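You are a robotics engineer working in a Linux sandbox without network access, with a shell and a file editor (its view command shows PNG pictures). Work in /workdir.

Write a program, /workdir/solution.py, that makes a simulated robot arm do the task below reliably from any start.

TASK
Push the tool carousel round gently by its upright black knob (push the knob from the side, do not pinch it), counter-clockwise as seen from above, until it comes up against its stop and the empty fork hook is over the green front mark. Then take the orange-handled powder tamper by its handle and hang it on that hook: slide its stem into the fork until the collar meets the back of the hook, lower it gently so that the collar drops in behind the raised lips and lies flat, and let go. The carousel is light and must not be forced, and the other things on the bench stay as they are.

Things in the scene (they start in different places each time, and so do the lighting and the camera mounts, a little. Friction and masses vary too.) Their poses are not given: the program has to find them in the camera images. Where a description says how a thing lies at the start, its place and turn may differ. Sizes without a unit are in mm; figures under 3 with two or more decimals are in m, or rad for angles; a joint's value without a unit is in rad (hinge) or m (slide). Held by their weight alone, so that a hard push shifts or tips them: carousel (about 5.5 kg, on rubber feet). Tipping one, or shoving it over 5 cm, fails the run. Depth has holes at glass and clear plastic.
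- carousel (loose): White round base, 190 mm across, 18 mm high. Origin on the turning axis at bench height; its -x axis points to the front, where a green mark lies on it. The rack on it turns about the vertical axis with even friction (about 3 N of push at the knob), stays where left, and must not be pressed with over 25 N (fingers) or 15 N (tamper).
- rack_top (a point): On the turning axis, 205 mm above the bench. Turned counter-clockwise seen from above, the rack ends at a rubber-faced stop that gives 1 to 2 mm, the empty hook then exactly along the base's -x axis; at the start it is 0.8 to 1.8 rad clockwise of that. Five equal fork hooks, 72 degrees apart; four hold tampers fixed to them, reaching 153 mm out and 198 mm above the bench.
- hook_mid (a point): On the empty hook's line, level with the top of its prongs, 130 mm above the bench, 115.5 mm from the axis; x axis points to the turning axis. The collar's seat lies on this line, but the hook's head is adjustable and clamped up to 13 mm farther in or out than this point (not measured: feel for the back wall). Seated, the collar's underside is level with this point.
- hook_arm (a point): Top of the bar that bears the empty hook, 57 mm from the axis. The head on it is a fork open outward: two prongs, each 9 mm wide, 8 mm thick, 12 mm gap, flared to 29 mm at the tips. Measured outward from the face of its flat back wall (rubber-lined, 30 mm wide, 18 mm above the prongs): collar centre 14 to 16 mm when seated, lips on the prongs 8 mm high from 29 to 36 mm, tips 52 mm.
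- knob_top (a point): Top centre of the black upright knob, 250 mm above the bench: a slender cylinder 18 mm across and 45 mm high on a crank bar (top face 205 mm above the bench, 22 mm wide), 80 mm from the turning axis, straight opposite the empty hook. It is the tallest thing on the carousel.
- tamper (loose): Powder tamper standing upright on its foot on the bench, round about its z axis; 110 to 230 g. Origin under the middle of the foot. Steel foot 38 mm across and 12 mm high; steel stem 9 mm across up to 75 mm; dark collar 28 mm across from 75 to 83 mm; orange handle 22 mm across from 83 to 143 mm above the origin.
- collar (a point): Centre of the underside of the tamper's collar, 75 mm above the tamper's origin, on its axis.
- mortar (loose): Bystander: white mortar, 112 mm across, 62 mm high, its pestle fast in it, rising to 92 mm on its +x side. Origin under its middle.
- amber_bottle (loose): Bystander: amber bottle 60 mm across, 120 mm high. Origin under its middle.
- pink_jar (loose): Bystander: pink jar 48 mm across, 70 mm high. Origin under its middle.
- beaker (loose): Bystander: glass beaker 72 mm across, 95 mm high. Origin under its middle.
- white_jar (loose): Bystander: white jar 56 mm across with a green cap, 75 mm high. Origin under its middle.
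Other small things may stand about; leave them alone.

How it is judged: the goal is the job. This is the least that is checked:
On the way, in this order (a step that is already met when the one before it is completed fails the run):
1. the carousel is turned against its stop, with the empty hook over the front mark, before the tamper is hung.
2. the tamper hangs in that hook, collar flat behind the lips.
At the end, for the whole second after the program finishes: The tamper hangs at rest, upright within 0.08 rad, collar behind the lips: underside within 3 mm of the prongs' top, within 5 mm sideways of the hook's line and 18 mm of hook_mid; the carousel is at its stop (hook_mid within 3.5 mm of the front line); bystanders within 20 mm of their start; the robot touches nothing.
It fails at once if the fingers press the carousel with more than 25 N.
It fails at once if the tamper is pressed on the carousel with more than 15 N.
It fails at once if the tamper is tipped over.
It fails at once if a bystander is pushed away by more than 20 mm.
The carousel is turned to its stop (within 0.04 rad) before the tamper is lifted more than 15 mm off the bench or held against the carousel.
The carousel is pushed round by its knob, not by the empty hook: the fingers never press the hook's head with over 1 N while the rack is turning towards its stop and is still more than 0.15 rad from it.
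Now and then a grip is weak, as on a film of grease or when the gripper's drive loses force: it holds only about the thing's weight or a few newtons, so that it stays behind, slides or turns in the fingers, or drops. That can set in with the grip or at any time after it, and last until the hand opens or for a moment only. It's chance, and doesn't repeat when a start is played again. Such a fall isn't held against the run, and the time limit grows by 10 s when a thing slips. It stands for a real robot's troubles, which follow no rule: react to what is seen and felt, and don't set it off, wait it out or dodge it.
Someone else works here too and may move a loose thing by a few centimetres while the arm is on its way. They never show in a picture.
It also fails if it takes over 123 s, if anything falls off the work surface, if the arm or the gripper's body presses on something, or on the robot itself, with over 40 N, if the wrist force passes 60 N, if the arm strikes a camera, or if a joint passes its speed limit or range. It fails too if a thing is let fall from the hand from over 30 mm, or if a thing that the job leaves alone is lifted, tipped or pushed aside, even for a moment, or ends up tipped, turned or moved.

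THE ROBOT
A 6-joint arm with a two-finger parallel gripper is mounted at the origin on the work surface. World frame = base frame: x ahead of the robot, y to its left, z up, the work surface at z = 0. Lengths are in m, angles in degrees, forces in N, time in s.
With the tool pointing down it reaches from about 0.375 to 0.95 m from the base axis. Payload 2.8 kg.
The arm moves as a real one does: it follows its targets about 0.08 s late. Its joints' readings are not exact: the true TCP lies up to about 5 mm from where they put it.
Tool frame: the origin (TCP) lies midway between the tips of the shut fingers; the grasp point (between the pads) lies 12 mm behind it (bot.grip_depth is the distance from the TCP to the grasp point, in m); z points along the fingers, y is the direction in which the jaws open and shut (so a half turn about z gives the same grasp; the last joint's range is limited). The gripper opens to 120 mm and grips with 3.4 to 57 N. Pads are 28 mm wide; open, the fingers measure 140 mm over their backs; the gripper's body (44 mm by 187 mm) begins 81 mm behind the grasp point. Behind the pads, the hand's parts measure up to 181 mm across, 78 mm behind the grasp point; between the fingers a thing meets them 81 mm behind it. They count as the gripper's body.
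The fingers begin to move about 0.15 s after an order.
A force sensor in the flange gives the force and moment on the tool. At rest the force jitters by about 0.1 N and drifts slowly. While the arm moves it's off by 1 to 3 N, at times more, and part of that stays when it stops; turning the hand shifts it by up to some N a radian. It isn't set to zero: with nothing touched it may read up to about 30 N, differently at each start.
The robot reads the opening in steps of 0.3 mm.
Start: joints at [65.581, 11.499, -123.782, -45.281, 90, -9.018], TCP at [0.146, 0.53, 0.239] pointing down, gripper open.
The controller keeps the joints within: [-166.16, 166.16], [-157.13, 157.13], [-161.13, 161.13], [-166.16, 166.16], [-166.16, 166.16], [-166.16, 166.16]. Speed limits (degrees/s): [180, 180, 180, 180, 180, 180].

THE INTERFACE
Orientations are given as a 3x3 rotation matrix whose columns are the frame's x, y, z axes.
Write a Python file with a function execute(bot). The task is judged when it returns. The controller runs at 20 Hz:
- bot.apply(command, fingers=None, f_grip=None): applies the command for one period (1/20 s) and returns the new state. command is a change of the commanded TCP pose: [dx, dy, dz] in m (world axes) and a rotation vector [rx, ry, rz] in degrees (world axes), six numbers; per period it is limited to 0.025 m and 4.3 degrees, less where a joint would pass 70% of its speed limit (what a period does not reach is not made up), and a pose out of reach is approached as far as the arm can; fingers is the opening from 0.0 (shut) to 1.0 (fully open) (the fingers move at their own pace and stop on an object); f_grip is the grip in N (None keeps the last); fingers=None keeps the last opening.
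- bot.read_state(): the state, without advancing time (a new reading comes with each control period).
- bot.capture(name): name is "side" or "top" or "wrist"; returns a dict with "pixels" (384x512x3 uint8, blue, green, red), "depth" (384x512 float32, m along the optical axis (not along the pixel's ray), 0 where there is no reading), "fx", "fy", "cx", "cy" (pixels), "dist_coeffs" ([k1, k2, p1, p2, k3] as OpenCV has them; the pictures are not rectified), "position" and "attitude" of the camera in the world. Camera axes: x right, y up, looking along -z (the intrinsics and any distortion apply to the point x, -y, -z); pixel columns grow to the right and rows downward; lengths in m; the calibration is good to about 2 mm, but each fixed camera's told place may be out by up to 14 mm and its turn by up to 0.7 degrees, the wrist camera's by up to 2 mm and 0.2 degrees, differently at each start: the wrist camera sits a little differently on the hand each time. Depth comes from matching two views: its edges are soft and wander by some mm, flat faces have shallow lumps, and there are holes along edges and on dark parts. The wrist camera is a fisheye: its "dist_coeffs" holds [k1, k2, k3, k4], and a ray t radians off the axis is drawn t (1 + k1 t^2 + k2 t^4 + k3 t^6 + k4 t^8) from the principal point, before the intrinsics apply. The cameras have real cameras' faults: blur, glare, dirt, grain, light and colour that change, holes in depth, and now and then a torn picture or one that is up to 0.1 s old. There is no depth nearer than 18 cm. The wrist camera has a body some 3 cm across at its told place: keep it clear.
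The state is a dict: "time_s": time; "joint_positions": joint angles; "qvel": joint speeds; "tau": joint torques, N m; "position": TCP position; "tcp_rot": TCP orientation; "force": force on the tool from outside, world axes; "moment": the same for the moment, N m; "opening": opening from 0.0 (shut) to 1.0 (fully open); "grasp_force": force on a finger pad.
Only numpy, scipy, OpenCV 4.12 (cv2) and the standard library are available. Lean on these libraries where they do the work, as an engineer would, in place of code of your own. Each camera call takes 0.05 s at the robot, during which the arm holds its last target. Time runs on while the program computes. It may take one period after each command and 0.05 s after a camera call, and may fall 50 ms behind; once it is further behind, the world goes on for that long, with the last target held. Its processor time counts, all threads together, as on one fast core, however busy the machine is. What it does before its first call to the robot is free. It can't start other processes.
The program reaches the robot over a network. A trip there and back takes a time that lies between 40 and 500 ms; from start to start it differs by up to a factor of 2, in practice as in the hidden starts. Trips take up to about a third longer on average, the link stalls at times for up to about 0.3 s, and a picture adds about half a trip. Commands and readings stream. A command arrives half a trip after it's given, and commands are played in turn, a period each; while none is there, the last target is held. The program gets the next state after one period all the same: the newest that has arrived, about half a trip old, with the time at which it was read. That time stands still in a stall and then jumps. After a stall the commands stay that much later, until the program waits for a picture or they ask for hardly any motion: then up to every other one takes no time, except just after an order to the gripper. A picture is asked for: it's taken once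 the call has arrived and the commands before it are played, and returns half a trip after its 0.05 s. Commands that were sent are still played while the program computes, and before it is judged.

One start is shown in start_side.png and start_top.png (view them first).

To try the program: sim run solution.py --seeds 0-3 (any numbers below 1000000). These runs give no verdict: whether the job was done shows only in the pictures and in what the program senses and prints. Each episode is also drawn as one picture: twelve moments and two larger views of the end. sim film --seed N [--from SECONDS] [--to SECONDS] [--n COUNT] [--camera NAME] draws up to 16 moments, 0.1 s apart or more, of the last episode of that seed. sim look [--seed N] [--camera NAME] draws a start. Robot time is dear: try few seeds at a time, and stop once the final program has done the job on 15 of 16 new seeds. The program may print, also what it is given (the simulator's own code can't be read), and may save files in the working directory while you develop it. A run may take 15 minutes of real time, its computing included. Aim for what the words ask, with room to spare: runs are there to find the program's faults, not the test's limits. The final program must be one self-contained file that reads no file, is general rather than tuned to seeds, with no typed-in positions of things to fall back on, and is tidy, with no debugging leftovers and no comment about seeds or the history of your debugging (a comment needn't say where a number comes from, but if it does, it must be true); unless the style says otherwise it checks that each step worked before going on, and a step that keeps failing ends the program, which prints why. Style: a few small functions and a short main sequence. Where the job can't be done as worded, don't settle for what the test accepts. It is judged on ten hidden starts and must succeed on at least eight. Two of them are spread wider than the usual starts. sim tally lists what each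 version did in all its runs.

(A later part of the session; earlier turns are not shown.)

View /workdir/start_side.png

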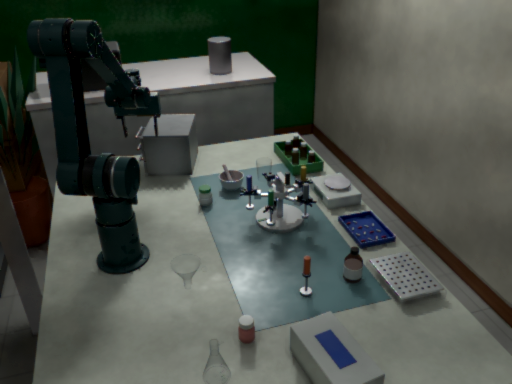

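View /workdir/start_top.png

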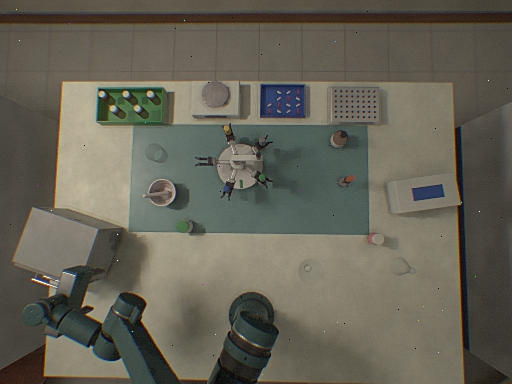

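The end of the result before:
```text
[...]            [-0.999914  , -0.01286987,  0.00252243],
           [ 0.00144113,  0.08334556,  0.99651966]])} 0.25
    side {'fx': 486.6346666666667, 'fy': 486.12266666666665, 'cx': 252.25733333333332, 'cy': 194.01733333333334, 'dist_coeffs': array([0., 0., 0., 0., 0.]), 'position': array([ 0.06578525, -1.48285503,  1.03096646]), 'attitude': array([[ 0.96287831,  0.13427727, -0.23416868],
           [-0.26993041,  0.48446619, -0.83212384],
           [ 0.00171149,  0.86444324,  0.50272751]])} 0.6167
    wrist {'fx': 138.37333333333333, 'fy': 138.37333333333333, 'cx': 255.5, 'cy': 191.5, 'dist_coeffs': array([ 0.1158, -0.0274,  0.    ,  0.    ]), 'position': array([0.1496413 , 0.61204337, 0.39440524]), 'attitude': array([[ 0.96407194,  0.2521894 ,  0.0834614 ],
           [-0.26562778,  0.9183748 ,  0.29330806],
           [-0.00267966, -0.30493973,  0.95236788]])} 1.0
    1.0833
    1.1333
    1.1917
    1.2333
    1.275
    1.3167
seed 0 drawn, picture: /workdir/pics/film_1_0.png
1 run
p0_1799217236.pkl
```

```bash
cd /workdir; cat > dev/common.py <<'E'
import numpy as np, cv2
def rays(c):
    v,u=np.mgrid[:384,:512]
    p=np.stack([u,v],-1).reshape(-1,1,2).astype(np.float64)
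    K=np.array([[c['fx'],0,c['cx']],[0,c['fy'],c['cy']],[0,0,1]])
    d=np.asarray(c['dist_coeffs'],float)
    n=(cv2.fisheye.undistortPoints(p,K,d) if len(d)==4 else cv2.undistortPoints(p,K,d)).reshape(384,512,2)
    return np.stack([n[...,0],-n[...,1],-np.ones((384,512))],-1)@c['attitude'].T
def cloud(c):
    return c['position']+rays(c)*c['depth'][...,None]
E
python3 - <<'E'
import sys,pickle,glob; sys.path.insert(0,'/workdir/dev')
from common import *
o=pickle.load(open(glob.glob('/workdir/data/p0*')[0],'rb'))
R=[]
for n in ('top','side','wrist'):
    c=o[n];P=cloud(c)
    h=cv2.applyColorMap(np.clip((P[...,2]+.02)/.3*255,0,255).astype(np.uint8),cv2.COLORMAP_TURBO);h[c['depth']==0]=0
    im=np.hstack([c['pixels'],h])
    if n!='wrist': im=cv2.resize(np.hstack([c['pixels'][120:312,150:406],h[120:312,150:406]]) if n=='side' else np.hstack([c['pixels'][70:262,110:366],h[70:262,110:366]]),None,fx=2,fy=2,interpolation=0)
    R.append(im)
cv2.imwrite('/tmp/m.png',np.vstack(R))
E
```

View /tmp/m.png

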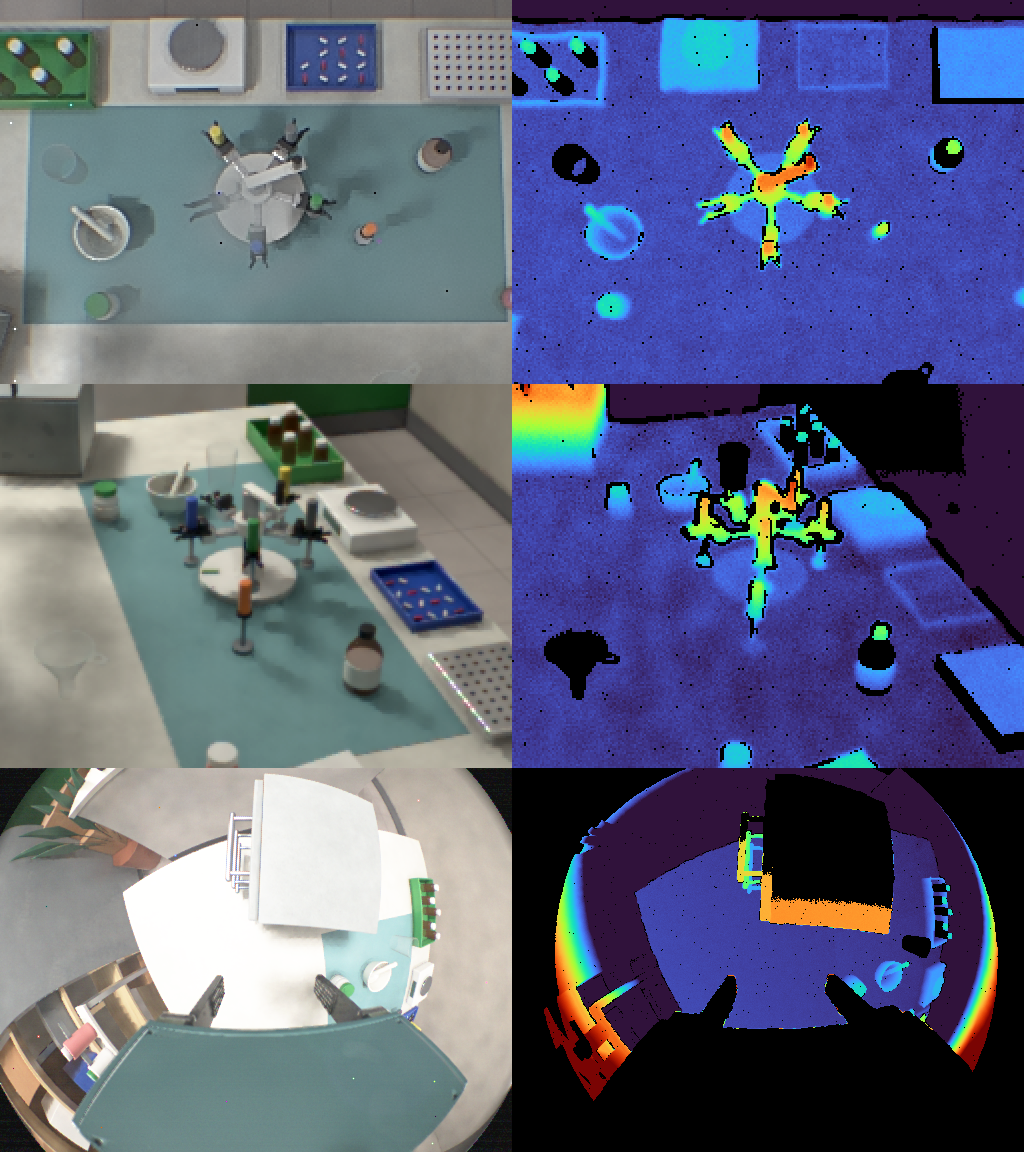

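```bash
cd /workdir; cat dev/common.py > dev/p1.py; cat >> dev/p1.py <<'E'
import pickle,time
from scipy.spatial.transform import Rotation as Rot
def down(yaw):
    c,s=np.cos(yaw),np.sin(yaw)
    return np.array([[c,s,0],[s,-c,0],[0,0,-1.]])
def execute(bot):
    log=[];shots=[]
    def ap(c,**k):
        s=bot.apply(c,**k); log.append((st['p'].copy(),s)); return s
    st={'p':np.zeros(3)}
    def cap(n,tag):
        c=bot.capture(n); shots.append((tag,c,bot.read_state())); return c
    top=cap('top','top'); cap('side','side')
    for i in range(10): s=ap(np.zeros(6))
    st['p']=s['position'].copy(); st['R']=s['tcp_rot'].copy()
    print(s['position'],s['joint_positions'])
    def move(p,R,v=.25,**k):
        p=np.array(p,float);d=p-st['p'];r=Rot.from_matrix(R@st['R'].T).as_rotvec(degrees=True)
        n=int(max(np.linalg.norm(d)/v,np.linalg.norm(r)/45,.2)*1.5*20)+1
        u=np.linspace(0,1,n+1);u=3*u*u-2*u**3
        for w in np.diff(u):
            st['p']=st['p']+d*w; ap(np.r_[d*w,r*w],**k)
        st['R']=R
        for i in range(14): s=ap(np.zeros(6))
        print(round(s['time_s'],2),'err',np.round((s['position']-p)*1e3,1),np.round(Rot.from_matrix(s['tcp_rot']@R.T).as_rotvec(degrees=True),2),'F',s['force'].round(1),s['joint_positions'].round(0))
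    P=cloud(top);ok=top['depth']>0
    m=ok&(P[...,2]>.18)&(P[...,2]<.27)&(P[...,0]>.4)&(abs(P[...,1])<.3)
    c=np.median(P[m],0)[:2]
    hsv=cv2.cvtColor(top['pixels'],cv2.COLOR_BGR2HSV)
    m=ok&(hsv[...,0]>4)&(hsv[...,0]<17)&(hsv[...,1]>110)&(hsv[...,2]>120)&(P[...,2]>.07)&(P[...,2]<.16)&(P[...,0]>.3)&(P[...,1]<0)
    t=np.median(P[m],0)[:2]; print(c,t)
    move([*st['p'][:2],.33],st['R'])
    move([c[0]-.08,c[1],.33],down(0));cap('wrist','c33')
    move([c[0]-.08,c[1],.28],down(0),fingers=0.);cap('wrist','c28')
    move([c[0]-.15,c[1],.28],down(0));cap('wrist','f28')
    move([c[0]-.15,c[1],.225],down(0));cap('wrist','f22')
    move([c[0]-.15,c[1],.28],down(0),fingers=.6)
    move([t[0],t[1],.28],down(0));cap('wrist','t28')
    move([t[0],t[1],.18],down(0));cap('wrist','t18')
    pickle.dump((shots,log),open(f"data/p1_{c[0]*1e3:.0f}_{c[1]*1e3:.0f}.pkl","wb"))
E
sim run dev/p1.py --seeds 0-2; ls data
```

```text
seed 0: ran (18.3 s)
  peaks (forces smoothed over 0.04 s; joint_speed as a share of its limit): {'wrist_N': 3.18, 'joint_speed': 0.26}
  printed:
    [0.14402324 0.52582895 0.23200838] [  65.58129545   11.7758084  -124.15647302  -45.01844381   90.0020058
       -9.01869471]
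    [0.60612352 0.00110723] [ 0.51514045 -0.18174844]
    2.4 err [1.7 3.8 4.9] [ 0.68 -0.31 -0.  ] F [  5.9  12.4 -20.2] [  66.    2. -116.  -28.   90.   -9.]
    7.03 err [1.9 4.5 6.4] [-0.15 -0.89  0.  ] F [ 10.3   7.6 -19.3] [  -9.   -1. -119.  -29.   90.   -9.]
    8.46 err [2.9 4.5 6.8] [-0.13 -0.98  0.  ] F [ 10.6   7.4 -18.7] [  -9.    3. -124.  -39.   90.   -9.]
    10.0 err [2.2 4.3 7.2] [-0.16 -1.03 -0.04] F [ 10.9   7.  -18.9] [ -10.   -7. -134.  -38.   90.  -10.]
    11.48 err [2.1 4.3 6.1] [-0.12 -0.8  -0.01] F [ 10.2   7.6 -19.8] [ -10.    1. -139.  -50.   90.  -10.]
    12.93 err [1.7 4.4 6.5] [-0.15 -0.95 -0.02] F [ 10.4   7.7 -19.4] [ -10.   -7. -134.  -38.   90.  -10.]
    14.83 err [2.4 4.2 6.7] [-0.2  -1.    0.01] F [ 10.1   7.4 -19.5] [ -28.    6. -121.  -38.   90.  -28.]
    16.54 err [2.4 4.2 6.5] [-0.14 -0.89  0.01] F [ 10.4   7.3 -19. ] [ -28.   18. -128.  -57.   90.  -28.]
seed 1: ran (19.91 s)
  peaks (forces smoothed over 0.04 s; joint_speed as a share of its limit): {'wrist_N': 3.24, 'joint_speed': 0.23}
  printed:
    [0.14402358 0.52583675 0.23200703] [  65.58156284   11.77684832 -124.15536295  -45.01834277   90.00210082
       -9.01961452]
    [ 0.67755031 -0.00457545] [ 0.51741185 -0.39390237]
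    2.41 err [1.7 3.8 4.9] [ 0.68 -0.31 -0.  ] F [  1.9 -10.9  -5.1] [  66.    2. -116.  -28.   90.   -9.]
    7.33 err [2.  4.6 6.4] [-0.13 -0.91  0.01] F [ -2.5 -10.5  -4.7] [  -8.    9. -109.  -29.   90.   -8.]
    8.78 err [2.5 4.5 6.4] [-0.12 -0.88  0.  ] F [ -2.6 -10.9  -4.6] [  -8.   13. -113.  -37.   90.   -8.]
    10.33 err [2.1 4.3 6.9] [-0.15 -0.96 -0.05] F [ -2.  -11.   -4.8] [  -9.    4. -124.  -39.   90.   -9.]
    11.79 err [2.7 4.1 7.6] [-0.17 -1.04 -0.03] F [ -2.5 -10.9  -5.4] [  -9.   10. -128.  -49.   90.   -9.]
    13.23 err [1.3 4.3 4.8] [-0.12 -0.75 -0.02] F [ -2.5 -11.   -4.7] [  -9.    4. -124.  -39.   90.   -9.]
    16.29 err [2.  4.6 6.3] [-0.12 -0.89  0.01] F [ -2.7 -10.6  -4.4] [ -45.   18. -105.  -34.   91.  -45.]
    18.09 err [2.2 4.4 5.9] [-0.09 -0.86  0.01] F [ -2.2 -11.2  -4.4] [ -45.   28. -111.  -49.   91.  -45.]
seed 2: ran (20.71 s)
  peaks (forces smoothed over 0.04 s; joint_speed as a share of its limit): {'wrist_N': 3.92, 'joint_speed': 0.24}
  printed:
    [0.14404344 0.52584286 0.23202889] [  65.57982894   11.77528101 -124.15498012  -45.01954313   90.00227734
       -9.01929946]
    [0.64671473 0.06274048] [ 0.44757258 -0.33524212]
    2.55 err [1.5 3.2 3.5] [ 0.53 -0.24 -0.  ] F [ -0.3  -4.2 -17.3] [  66.    2. -116.  -28.   90.   -9.]
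    7.09 err [2.3 4.5 6.7] [-0.15 -0.98  0.01] F [ -2.   -4.6 -16.7] [  -2.    5. -113.  -29.   90.   -2.]
    8.72 err [2.7 4.5 6.7] [-0.15 -0.84  0.01] F [ -1.7  -5.1 -16.7] [  -2.    9. -117.  -37.   90.   -2.]
    10.43 err [1.9 4.5 6.9] [-0.12 -0.96 -0.04] F [ -1.5  -5.  -16.6] [  -2.   -0. -128.  -39.   90.   -2.]
    11.9 err [3.4 4.5 7.7] [-0.13 -1.08 -0.  ] F [ -1.4  -5.1 -15.5] [  -2.    7. -132.  -50.   90.   -2.]
    13.6 err [0.9 4.1 4.4] [-0.15 -0.73 -0.03] F [ -2.   -5.3 -16.7] [  -2.    0. -128.  -39.   90.   -2.]
    16.76 err [1.9 4.6 6.3] [-0.13 -0.88  0.01] F [ -1.7  -4.6 -16.6] [ -45.    7. -120.  -38.   91.  -45.]
    18.64 err [2.5 4.  6.1] [-0.08 -0.83  0.01] F [ -1.7  -4.6 -16.3] [ -45.   19. -126.  -56.   91.  -45.]
seed 0 drawn, picture: /workdir/pics/film_4_0.png
seed 1 drawn, picture: /workdir/pics/film_4_1.png
seed 2 drawn, picture: /workdir/pics/film_4_2.png
3 run
p0_1799217236.pkl
p1_606_1.pkl
p1_647_63.pkl
p1_678_-5.pkl
```

```bash
cd /workdir; python3 - <<'E'
import sys,pickle,glob; sys.path.insert(0,'/workdir/dev')
from common import *
np.set_printoptions(suppress=True,linewidth=200)
shots,log=pickle.load(open('data/p1_647_63.pkl','rb'))
off=np.array([.146,.53,.239])-np.array([0.14404344,0.52584286,0.23202889])
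for p,s in log[10:45:2]+log[125:250:2]:
    print(round(s['time_s'],2),((p+off)*1e3).round(1),((s['position']-p-off)*1e3).round(1),s['force'].round(2),round(s['opening'],3))
for f in sorted(glob.glob('data/p1*')):
    shots,log=pickle.load(open(f,'rb'))
    R=[]
    for tag,c,s in shots[2:]:
        P=cloud(c)
        h=cv2.applyColorMap(np.clip((P[...,2]+.02)/.3*255,0,255).astype(np.uint8),cv2.COLORMAP_TURBO);h[c['depth']==0]=0
        R.append(cv2.resize(np.hstack([c['pixels'][60:280,150:380],h[60:280,150:380]]),None,fx=2,fy=2,interpolation=cv2.INTER_CUBIC))
        print(tag,(s['tcp_rot'].T@(c['position']-s['position'])*1e3).round(2))
    cv2.imwrite('/tmp/'+f[5:-4]+'.png',np.vstack([np.hstack(R[i:i+2]) for i in (0,2,4)]))
E
```

View /tmp/p1_606_1.png

View /tmp/p1_647_63.png

```text
1.34 [146.  530.  240.9] [-2.  -4.1 -8.9] [ -0.3   -4.24 -16.27] 0.999
1.44 [146.  530.  254.3] [ -2.   -4.1 -22.3] [ -0.19  -4.11 -16.22] 0.999
1.48 [146.  530.  275.9] [ -2.   -4.1 -43.8] [ -0.07  -4.41 -16.3 ] 0.999
1.66 [146.  530.  300.1] [ -1.9  -4.1 -68.1] [ -0.35  -4.26 -16.18] 0.999
1.75 [146.  530.  321.7] [ -2.1  -4.8 -89.5] [ -0.12  -4.3  -17.83] 0.999
1.85 [146. 530. 335.] [ -2.3  -5.  -91.7] [ -0.25  -4.13 -18.49] 0.999
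1.96 [146. 530. 337.] [ -1.7  -3.5 -69.5] [ -1.01  -4.19 -17.16] 0.999
2.02 [146. 530. 337.] [ -1.5  -3.1 -55. ] [ -1.13  -3.65 -17.11] 0.999
2.11 [146. 530. 337.] [ -1.1  -2.3 -32.6] [ -0.08  -4.8  -17.39] 0.999
2.24 [146. 530. 337.] [-0.7 -1.3 -9.1] [ -1.08  -3.67 -15.61] 0.999
2.33 [146. 530. 337.] [-0.6 -1.2 -4.5] [ -0.59  -3.93 -15.74] 0.999
2.44 [146. 530. 337.] [-0.9 -1.8 -5. ] [ -0.56  -4.61 -16.78] 0.999
2.5 [146. 530. 337.] [-0.6 -1.2 -4.2] [ -0.44  -4.17 -16.97] 0.999
2.65 [146.2 529.8 337. ] [-0.4 -0.1 -2. ] [ -0.09  -4.29 -16.95] 0.999
2.73 [147.9 527.9 337. ] [-2.1  2.  -1.5] [ -0.03  -4.4  -17.01] 0.999
2.85 [151.2 524.3 337. ] [-5.3  5.8 -1. ] [ -0.33  -4.25 -16.81] 0.999
2.95 [156.1 518.9 337. ] [-10.1  11.2  -0.8] [ -0.41  -4.69 -16.64] 0.999
3.06 [162.4 512.1 337. ] [-16.4  18.   -0.4] [ -0.55  -4.55 -16.92] 0.999
7.09 [568.7  66.9 337. ] [ 0.4  0.3 -0.3] [ -2.    -4.55 -16.66] 0.999
7.77 [568.7  66.9 327.1] [0.4 0.3 9.7] [ -2.02  -4.46 -16.57] 0.999
7.87 [568.7  66.9 306.7] [ 0.4  0.3 30.1] [ -2.31  -4.3  -16.44] 0.999
7.97 [568.7  66.9 289.7] [ 0.   0.3 46.6] [ -2.07  -4.74 -16.28] 0.999
8.07 [568.7  66.9 287. ] [ 0.1  0.3 49.5] [ -2.07  -4.55 -15.92] 0.999
8.15 [568.7  66.9 287. ] [ 0.8  0.4 48.8] [ -2.45  -4.95 -15.74] 0.999
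8.26 [568.7  66.9 287. ] [ 3.9  0.3 36.1] [ -1.39  -4.53 -15.19] 0.904
8.35 [568.7  66.9 287. ] [ 1.4  0.2 13.9] [ -1.81  -4.62 -17.07] 0.702
8.45 [568.7  66.9 287. ] [-0.   0.2  0.1] [ -1.02  -5.49 -18.39] 0.467
8.57 [568.7  66.9 287. ] [2.2 0.3 1.6] [ -1.54  -5.15 -15.9 ] 0.19
8.67 [568.7  66.9 287. ] [1.1 0.3 0.2] [ -1.74  -5.04 -16.69] 0.028
9.31 [566.3  66.9 287. ] [ 2.4  0.3 -1.1] [ -1.29  -5.   -16.54] 0.003
9.4 [550.5  66.9 287. ] [18.2  0.3 -1.2] [ -1.44  -5.03 -16.48] 0.003
9.53 [527.9  66.9 287. ] [40.9 -0.1 -1.2] [ -1.74  -5.52 -16.53] 0.003
9.62 [507.5  66.9 287. ] [61.1 -0.1 -1.2] [ -0.85  -5.01 -16.23] 0.003
9.72 [498.7  66.9 287. ] [63.2 -0.4 -2.1] [  1.04  -5.29 -16.07] 0.003
9.83 [498.7  66.9 287. ] [46.  -0.1 -1.5] [  0.97  -5.24 -16.78] 0.003
9.93 [498.7  66.9 287. ] [28.7  0.8 -1.1] [ -1.19  -3.95 -16.7 ] 0.003
10.03 [498.7  66.9 287. ] [12.2  0.6 -0.8] [ -2.48  -2.97 -15.71] 0.003
10.13 [498.7  66.9 287. ] [ 0.5  0.6 -0.6] [ -2.63  -5.   -16.84] 0.003
10.23 [498.7  66.9 287. ] [0.2 0.4 0.1] [ -1.23  -5.09 -16.5 ] 0.003
10.33 [498.7  66.9 287. ] [0.  0.4 0. ] [ -1.33  -4.91 -16.78] 0.003
10.43 [498.7  66.9 287. ] [-0.1  0.4 -0.1] [ -1.47  -5.01 -16.65] 0.003
11.01 [498.7  66.9 276.1] [ 0.   0.4 10.9] [ -1.48  -5.19 -16.44] 0.003
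11.12 [498.7  66.9 253.6] [ 0.   0.4 33.4] [ -1.63  -5.04 -16.74] 0.003
11.22 [498.7  66.9 235. ] [-0.   0.4 51.9] [ -1.62  -4.79 -16.77] 0.003
11.31 [498.7  66.9 232. ] [ 2.3  0.4 54.9] [ -1.92  -5.2  -14.13] 0.003
11.35 [498.7  66.9 232. ] [ 3.9  0.3 51.6] [ -1.79  -5.31 -13.8 ] 0.003
11.45 [498.7  66.9 232. ] [ 2.   0.3 29. ] [ -1.58  -5.01 -16.5 ] 0.003
11.59 [498.7  66.9 232. ] [-0.3  0.2  1.9] [ -1.25  -4.75 -18.51] 0.003
11.72 [498.7  66.9 232. ] [1.2 0.4 0.5] [ -1.13  -4.74 -15.32] 0.003
11.8 [498.7  66.9 232. ] [ 0.8  0.3 -0.1] [ -2.17  -4.7  -16.69] 0.003
11.85 [498.7  66.9 232. ] [1.  0.4 0.2] [ -1.39  -4.95 -16.18] 0.003
12.63 [498.7  66.9 235. ] [ 0.1  0.4 -3.6] [ -1.33  -5.25 -16.47] 0.003
12.72 [498.7  66.9 253.6] [  0.1   0.4 -22.2] [ -1.19  -5.04 -16.39] 0.003
12.82 [498.7  66.9 276.1] [  0.1   0.4 -44.7] [ -1.45  -5.08 -16.14] 0.003
12.93 [498.7  66.9 287. ] [  0.1   0.2 -55.6] [ -1.15  -4.85 -16.51] 0.003
12.95 [498.7  66.9 287. ] [ -0.4   0.2 -55.6] [  0.26  -5.01 -16.38] 0.003
13.1 [498.7  66.9 287. ] [ -1.1   0.4 -37.5] [ -0.58  -4.08 -12.71] 0.151
13.21 [498.7  66.9 287. ] [ -5.3   0.4 -28.6] [ -3.05  -4.68 -20.77] 0.397
13.32 [498.7  66.9 287. ] [ 0.2  0.2 -3.9] [ -1.16  -4.3  -14.39] 0.579
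13.43 [498.7  66.9 287. ] [-1.5  0.1 -3.2] [ -1.89  -5.23 -16.87] 0.596
13.51 [498.7  66.9 287. ] [-2.1  0.1 -3.6] [ -1.83  -4.68 -16.33] 0.599
13.6 [498.7  66.9 287. ] [-1.1 -0.  -2.6] [ -2.04  -5.3  -16.7 ] 0.599
13.69 [498.4  65.  287. ] [-0.3  1.9 -1.9] [ -1.52  -4.95 -16.59] 0.599
13.83 [497.7  59.4 287. ] [ 0.6  7.5 -1.7] [ -1.52  -4.78 -16.56] 0.599
13.93 [496.6  50.5 287. ] [ 1.8 16.4 -1.3] [ -1.35  -5.07 -17.29] 0.599
14.01 [495.2  38.5 287. ] [ 3.5 28.3 -0.7] [ -1.85  -5.09 -17.02] 0.599
14.12 [493.4  23.9 287. ] [ 5.6 40.4  0.2] [ -1.49  -4.31 -17.19] 0.599
14.23 [491.3   7.  287. ] [ 8.8 50.   2.3] [ -1.92  -3.91 -16.95] 0.599
14.28 [488.9 -12.  287. ] [11.4 65.   3.2] [ -1.62  -4.29 -16.46] 0.599
14.35 [486.4 -32.7 287. ] [12.1 77.4  2.3] [ -1.84  -4.56 -16.7 ] 0.599
14.53 [483.6 -54.8 287. ] [ 9.9 73.   0.5] [ -2.51  -5.1  -17.52] 0.599
14.61 [480.8 -77.9 287. ] [11.3 84.1  0.7] [ -1.5   -3.88 -16.5 ] 0.599
14.68 [ 477.8 -101.7  287. ] [12.7 95.5  0.7] [ -1.59  -3.78 -16.49] 0.599
14.79 [ 474.9 -126.   287. ] [12.9 97.5  0.7] [ -2.44  -3.99 -16.28] 0.599
14.93 [ 471.8 -150.3  287. ] [11.9 90.7  0.8] [ -2.25  -4.19 -17.16] 0.599
15.03 [ 468.9 -174.4  287. ] [11.9 93.7  0.7] [ -2.43  -5.13 -16.54] 0.599
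15.1 [ 466. -198.  287.] [11.5 99.7  0.7] [ -2.95  -3.56 -16.2 ] 0.599
15.19 [ 463.2 -220.6  287. ] [  9.7 101.1   0.5] [ -2.03  -3.24 -17.12] 0.599
15.32 [ 460.5 -242.   287. ] [ 8.2 90.3  0.7] [ -2.13  -3.81 -15.44] 0.599
15.43 [ 458.1 -261.9  287. ] [ 7.4 84.2  0.8] [ -1.9   -4.61 -16.09] 0.599
15.53 [ 455.8 -279.9  287. ] [ 6.9 78.9  0.9] [ -2.2   -4.93 -16.88] 0.599
c33 [  82.01  -17.91 -163.56]
c28 [  82.09  -17.89 -163.7 ]
f28 [  82.02  -17.89 -163.59]
f22 [  81.97  -17.92 -163.48]
t28 [  82.    -17.91 -163.54]
t18 [  82.07  -17.88 -163.6 ]
c33 [  82.    -17.89 -163.53]
c28 [  82.11  -17.9  -163.72]
f28 [  82.    -17.89 -163.54]
f22 [  82.06  -17.89 -163.63]
t28 [  81.78  -18.13 -163.02]
t18 [  82.1   -17.81 -163.68]
c33 [  82.    -17.9  -163.56]
c28 [  82.07  -17.9  -163.65]
f28 [  82.    -17.91 -163.55]
f22 [  82.39  -17.87 -164.89]
t28 [  82.    -17.9  -163.55]
t18 [  82.32  -18.29 -163.63]
```

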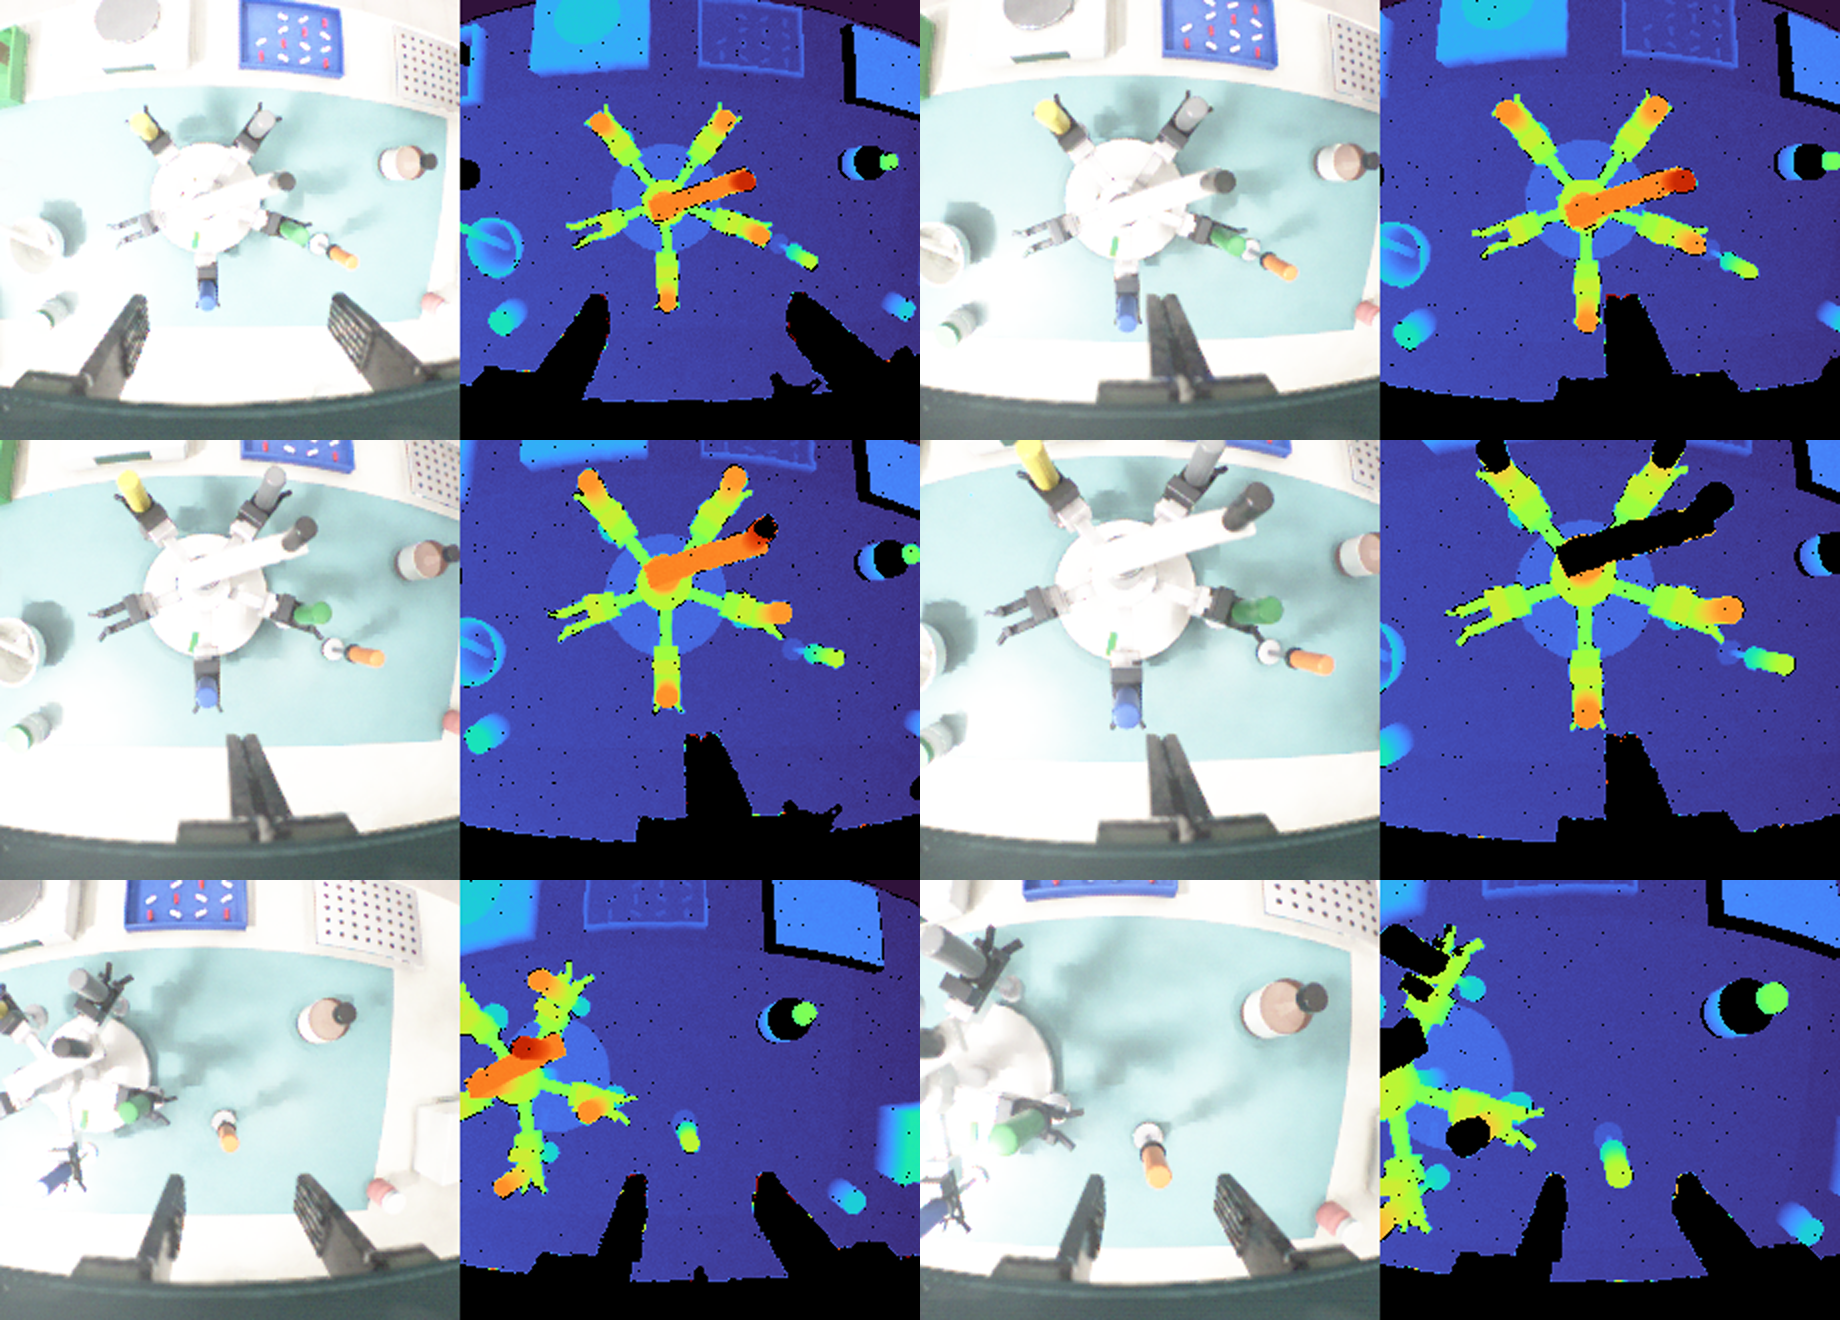

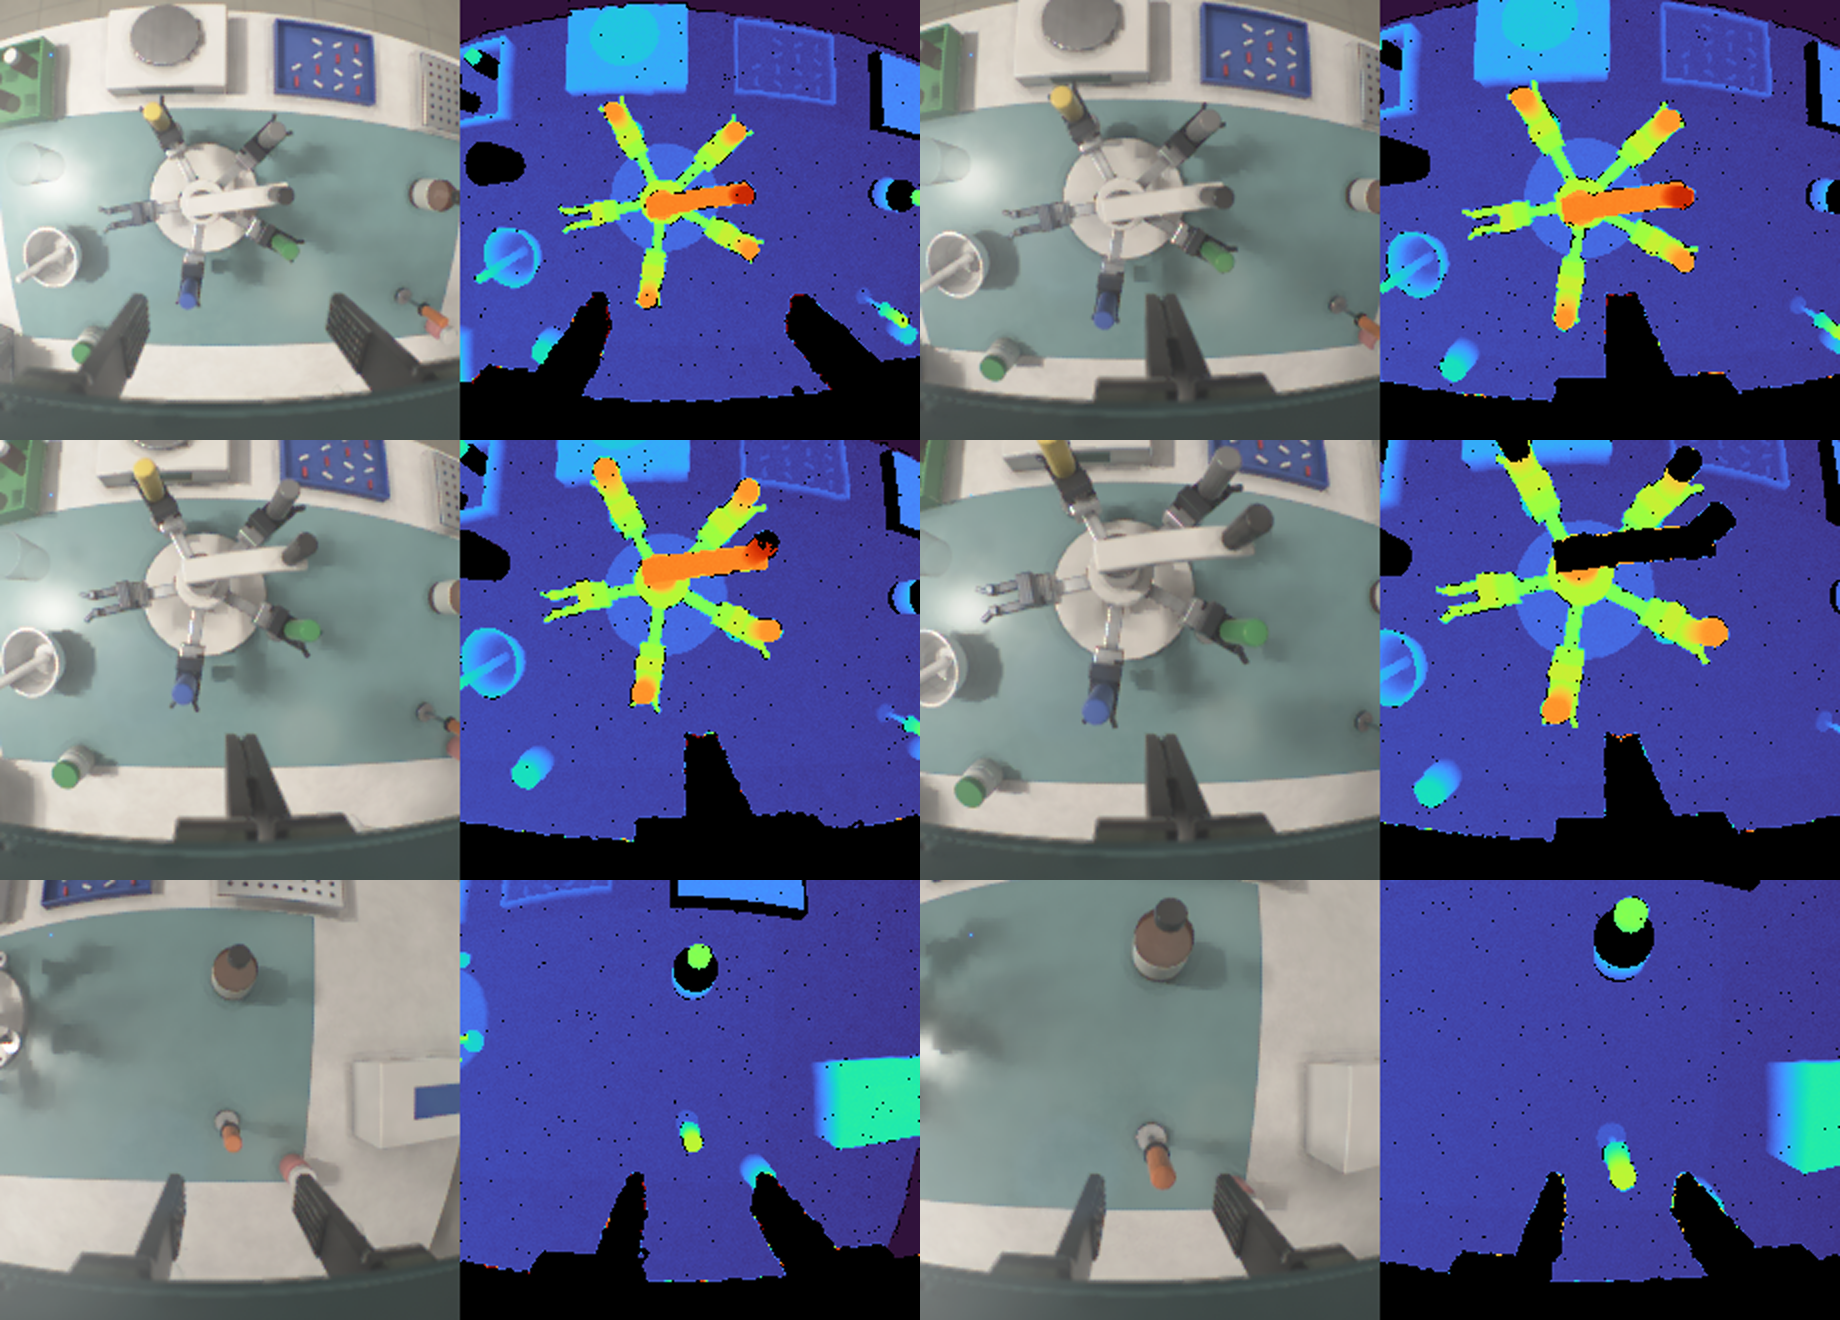

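```bash
cd /workdir; python3 - <<'E'
import sys,pickle,glob; sys.path.insert(0,'/workdir/dev')
from common import *
np.set_printoptions(suppress=True,linewidth=200)
rows=[]
for f in sorted(glob.glob('data/p1*')):
    shots,log=pickle.load(open(f,'rb'))
    c0=np.array([float(x) for x in f[8:-4].split('_')])/1e3
    R=[]
    for tag,c,s in [shots[0]]+shots[2:]:
        P=cloud(c)[c['depth']>0]
        m=(abs(P[:,2])<.012)&(np.linalg.norm(P[:,:2]-c0,axis=1)<.3)
        A=np.c_[P[m,:2]-c0,np.ones(m.sum())];co=np.linalg.lstsq(A,P[m,2],rcond=None)[0]
        hs=[np.median(P[(abs(P[:,2]-z)<.007)&(np.linalg.norm(P[:,:2]-c0,axis=1)<r),2]) for z,r in((.018,.08),(.205,.07),(.25,.12))]
        print(f,tag,(co*1e3).round(1),np.std(A@co-P[m,2]).round(4),np.round(hs,4))
        if tag in('top','c28','f28'):
            P=P[np.argsort(P[:,2])]
            im=np.zeros((600,600,3),np.uint8)
            col=cv2.applyColorMap(np.clip((P[:,2]+.02)/.3*255,0,255).astype(np.uint8),cv2.COLORMAP_TURBO)[:,0]
            for p,k in zip(P,col):
                u,v=300-(p[1]-c0[1])*1500,300-(p[0]-c0[0])*1500
                if 0<u<600 and 0<v<600: cv2.circle(im,(int(u),int(v)),2 if tag=='top' else 1,k.tolist(),-1)
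            R.append(im)
    rows.append(np.hstack(R))
cv2.imwrite('/tmp/m.png',np.vstack(rows))
E
```

View /tmp/m.png

```text
data/p1_606_1.pkl top [-2.9  2.6  3.7] 0.003 [0.0201 0.2058 0.2491]
data/p1_606_1.pkl c33 [-4.8 10.  -0.4] 0.0019 [0.0169 0.2035 0.2477]
data/p1_606_1.pkl c28 [-5.  10.  -0.4] 0.0019 [0.0169 0.2035 0.2477]
data/p1_606_1.pkl f28 [-4.3 10.1 -0.3] 0.0019 [0.0169 0.2034 0.2442]
data/p1_606_1.pkl f22 [-4.4 10.  -0.3] 0.0018 [0.0167    nan    nan]
data/p1_606_1.pkl t28 [-2.  11.5  1.9] 0.0017 [0.0188 0.2055 0.2496]
data/p1_606_1.pkl t18 [-1.8 11.8  1.8] 0.0018 [0.0187    nan    nan]
data/p1_647_63.pkl top [1.1 1.  9.2] 0.002 [0.0208 0.2048 0.2514]
data/p1_647_63.pkl c33 [-4.8  5.   0.1] 0.0017 [0.0171 0.2035 0.2478]
data/p1_647_63.pkl c28 [-5.1  5.  -0.1] 0.0017 [0.0169 0.2032 0.2476]
data/p1_647_63.pkl f28 [-4.7  5.1 -0.1] 0.0017 [0.0172 0.2033 0.2467]
data/p1_647_63.pkl f22 [-4.7  5.2 -0.3] 0.0017 [0.0169 0.1981    nan]
data/p1_647_63.pkl t28 [1.9 8.2 3.8] 0.0014 [0.0207 0.2066    nan]
data/p1_647_63.pkl t18 [2.2 8.2 3.4] 0.0014 [0.0203    nan    nan]
data/p1_678_-5.pkl top [ 3.2  5.6 -6.1] 0.0049 [0.0142 0.2046 0.2448]
data/p1_678_-5.pkl c33 [-2.6  7.3 -2.1] 0.0023 [0.0149 0.2019 0.2466]
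data/p1_678_-5.pkl c28 [-2.5  7.2 -2. ] 0.0022 [0.0151 0.2019 0.2465]
data/p1_678_-5.pkl f28 [-2.5  7.5 -2. ] 0.0022 [0.0151 0.202     nan]
data/p1_678_-5.pkl f22 [-3.2  7.8 -2. ] 0.002 [0.0151    nan    nan]
data/p1_678_-5.pkl t28 [ 4.1 11.6  2.3] 0.0019 [0.0188 0.2057    nan]
data/p1_678_-5.pkl t18 [ 3.7 11.6  2.5] 0.0019 [0.019   nan   nan]
numpy/_core/fromnumeric.py:3860: RuntimeWarning: Mean of empty slice.
  return _methods._mean(a, axis=axis, dtype=dtype,
numpy/_core/_methods.py:144: RuntimeWarning: invalid value encountered in scalar divide
  ret = ret.dtype.type(ret / rcount)
```

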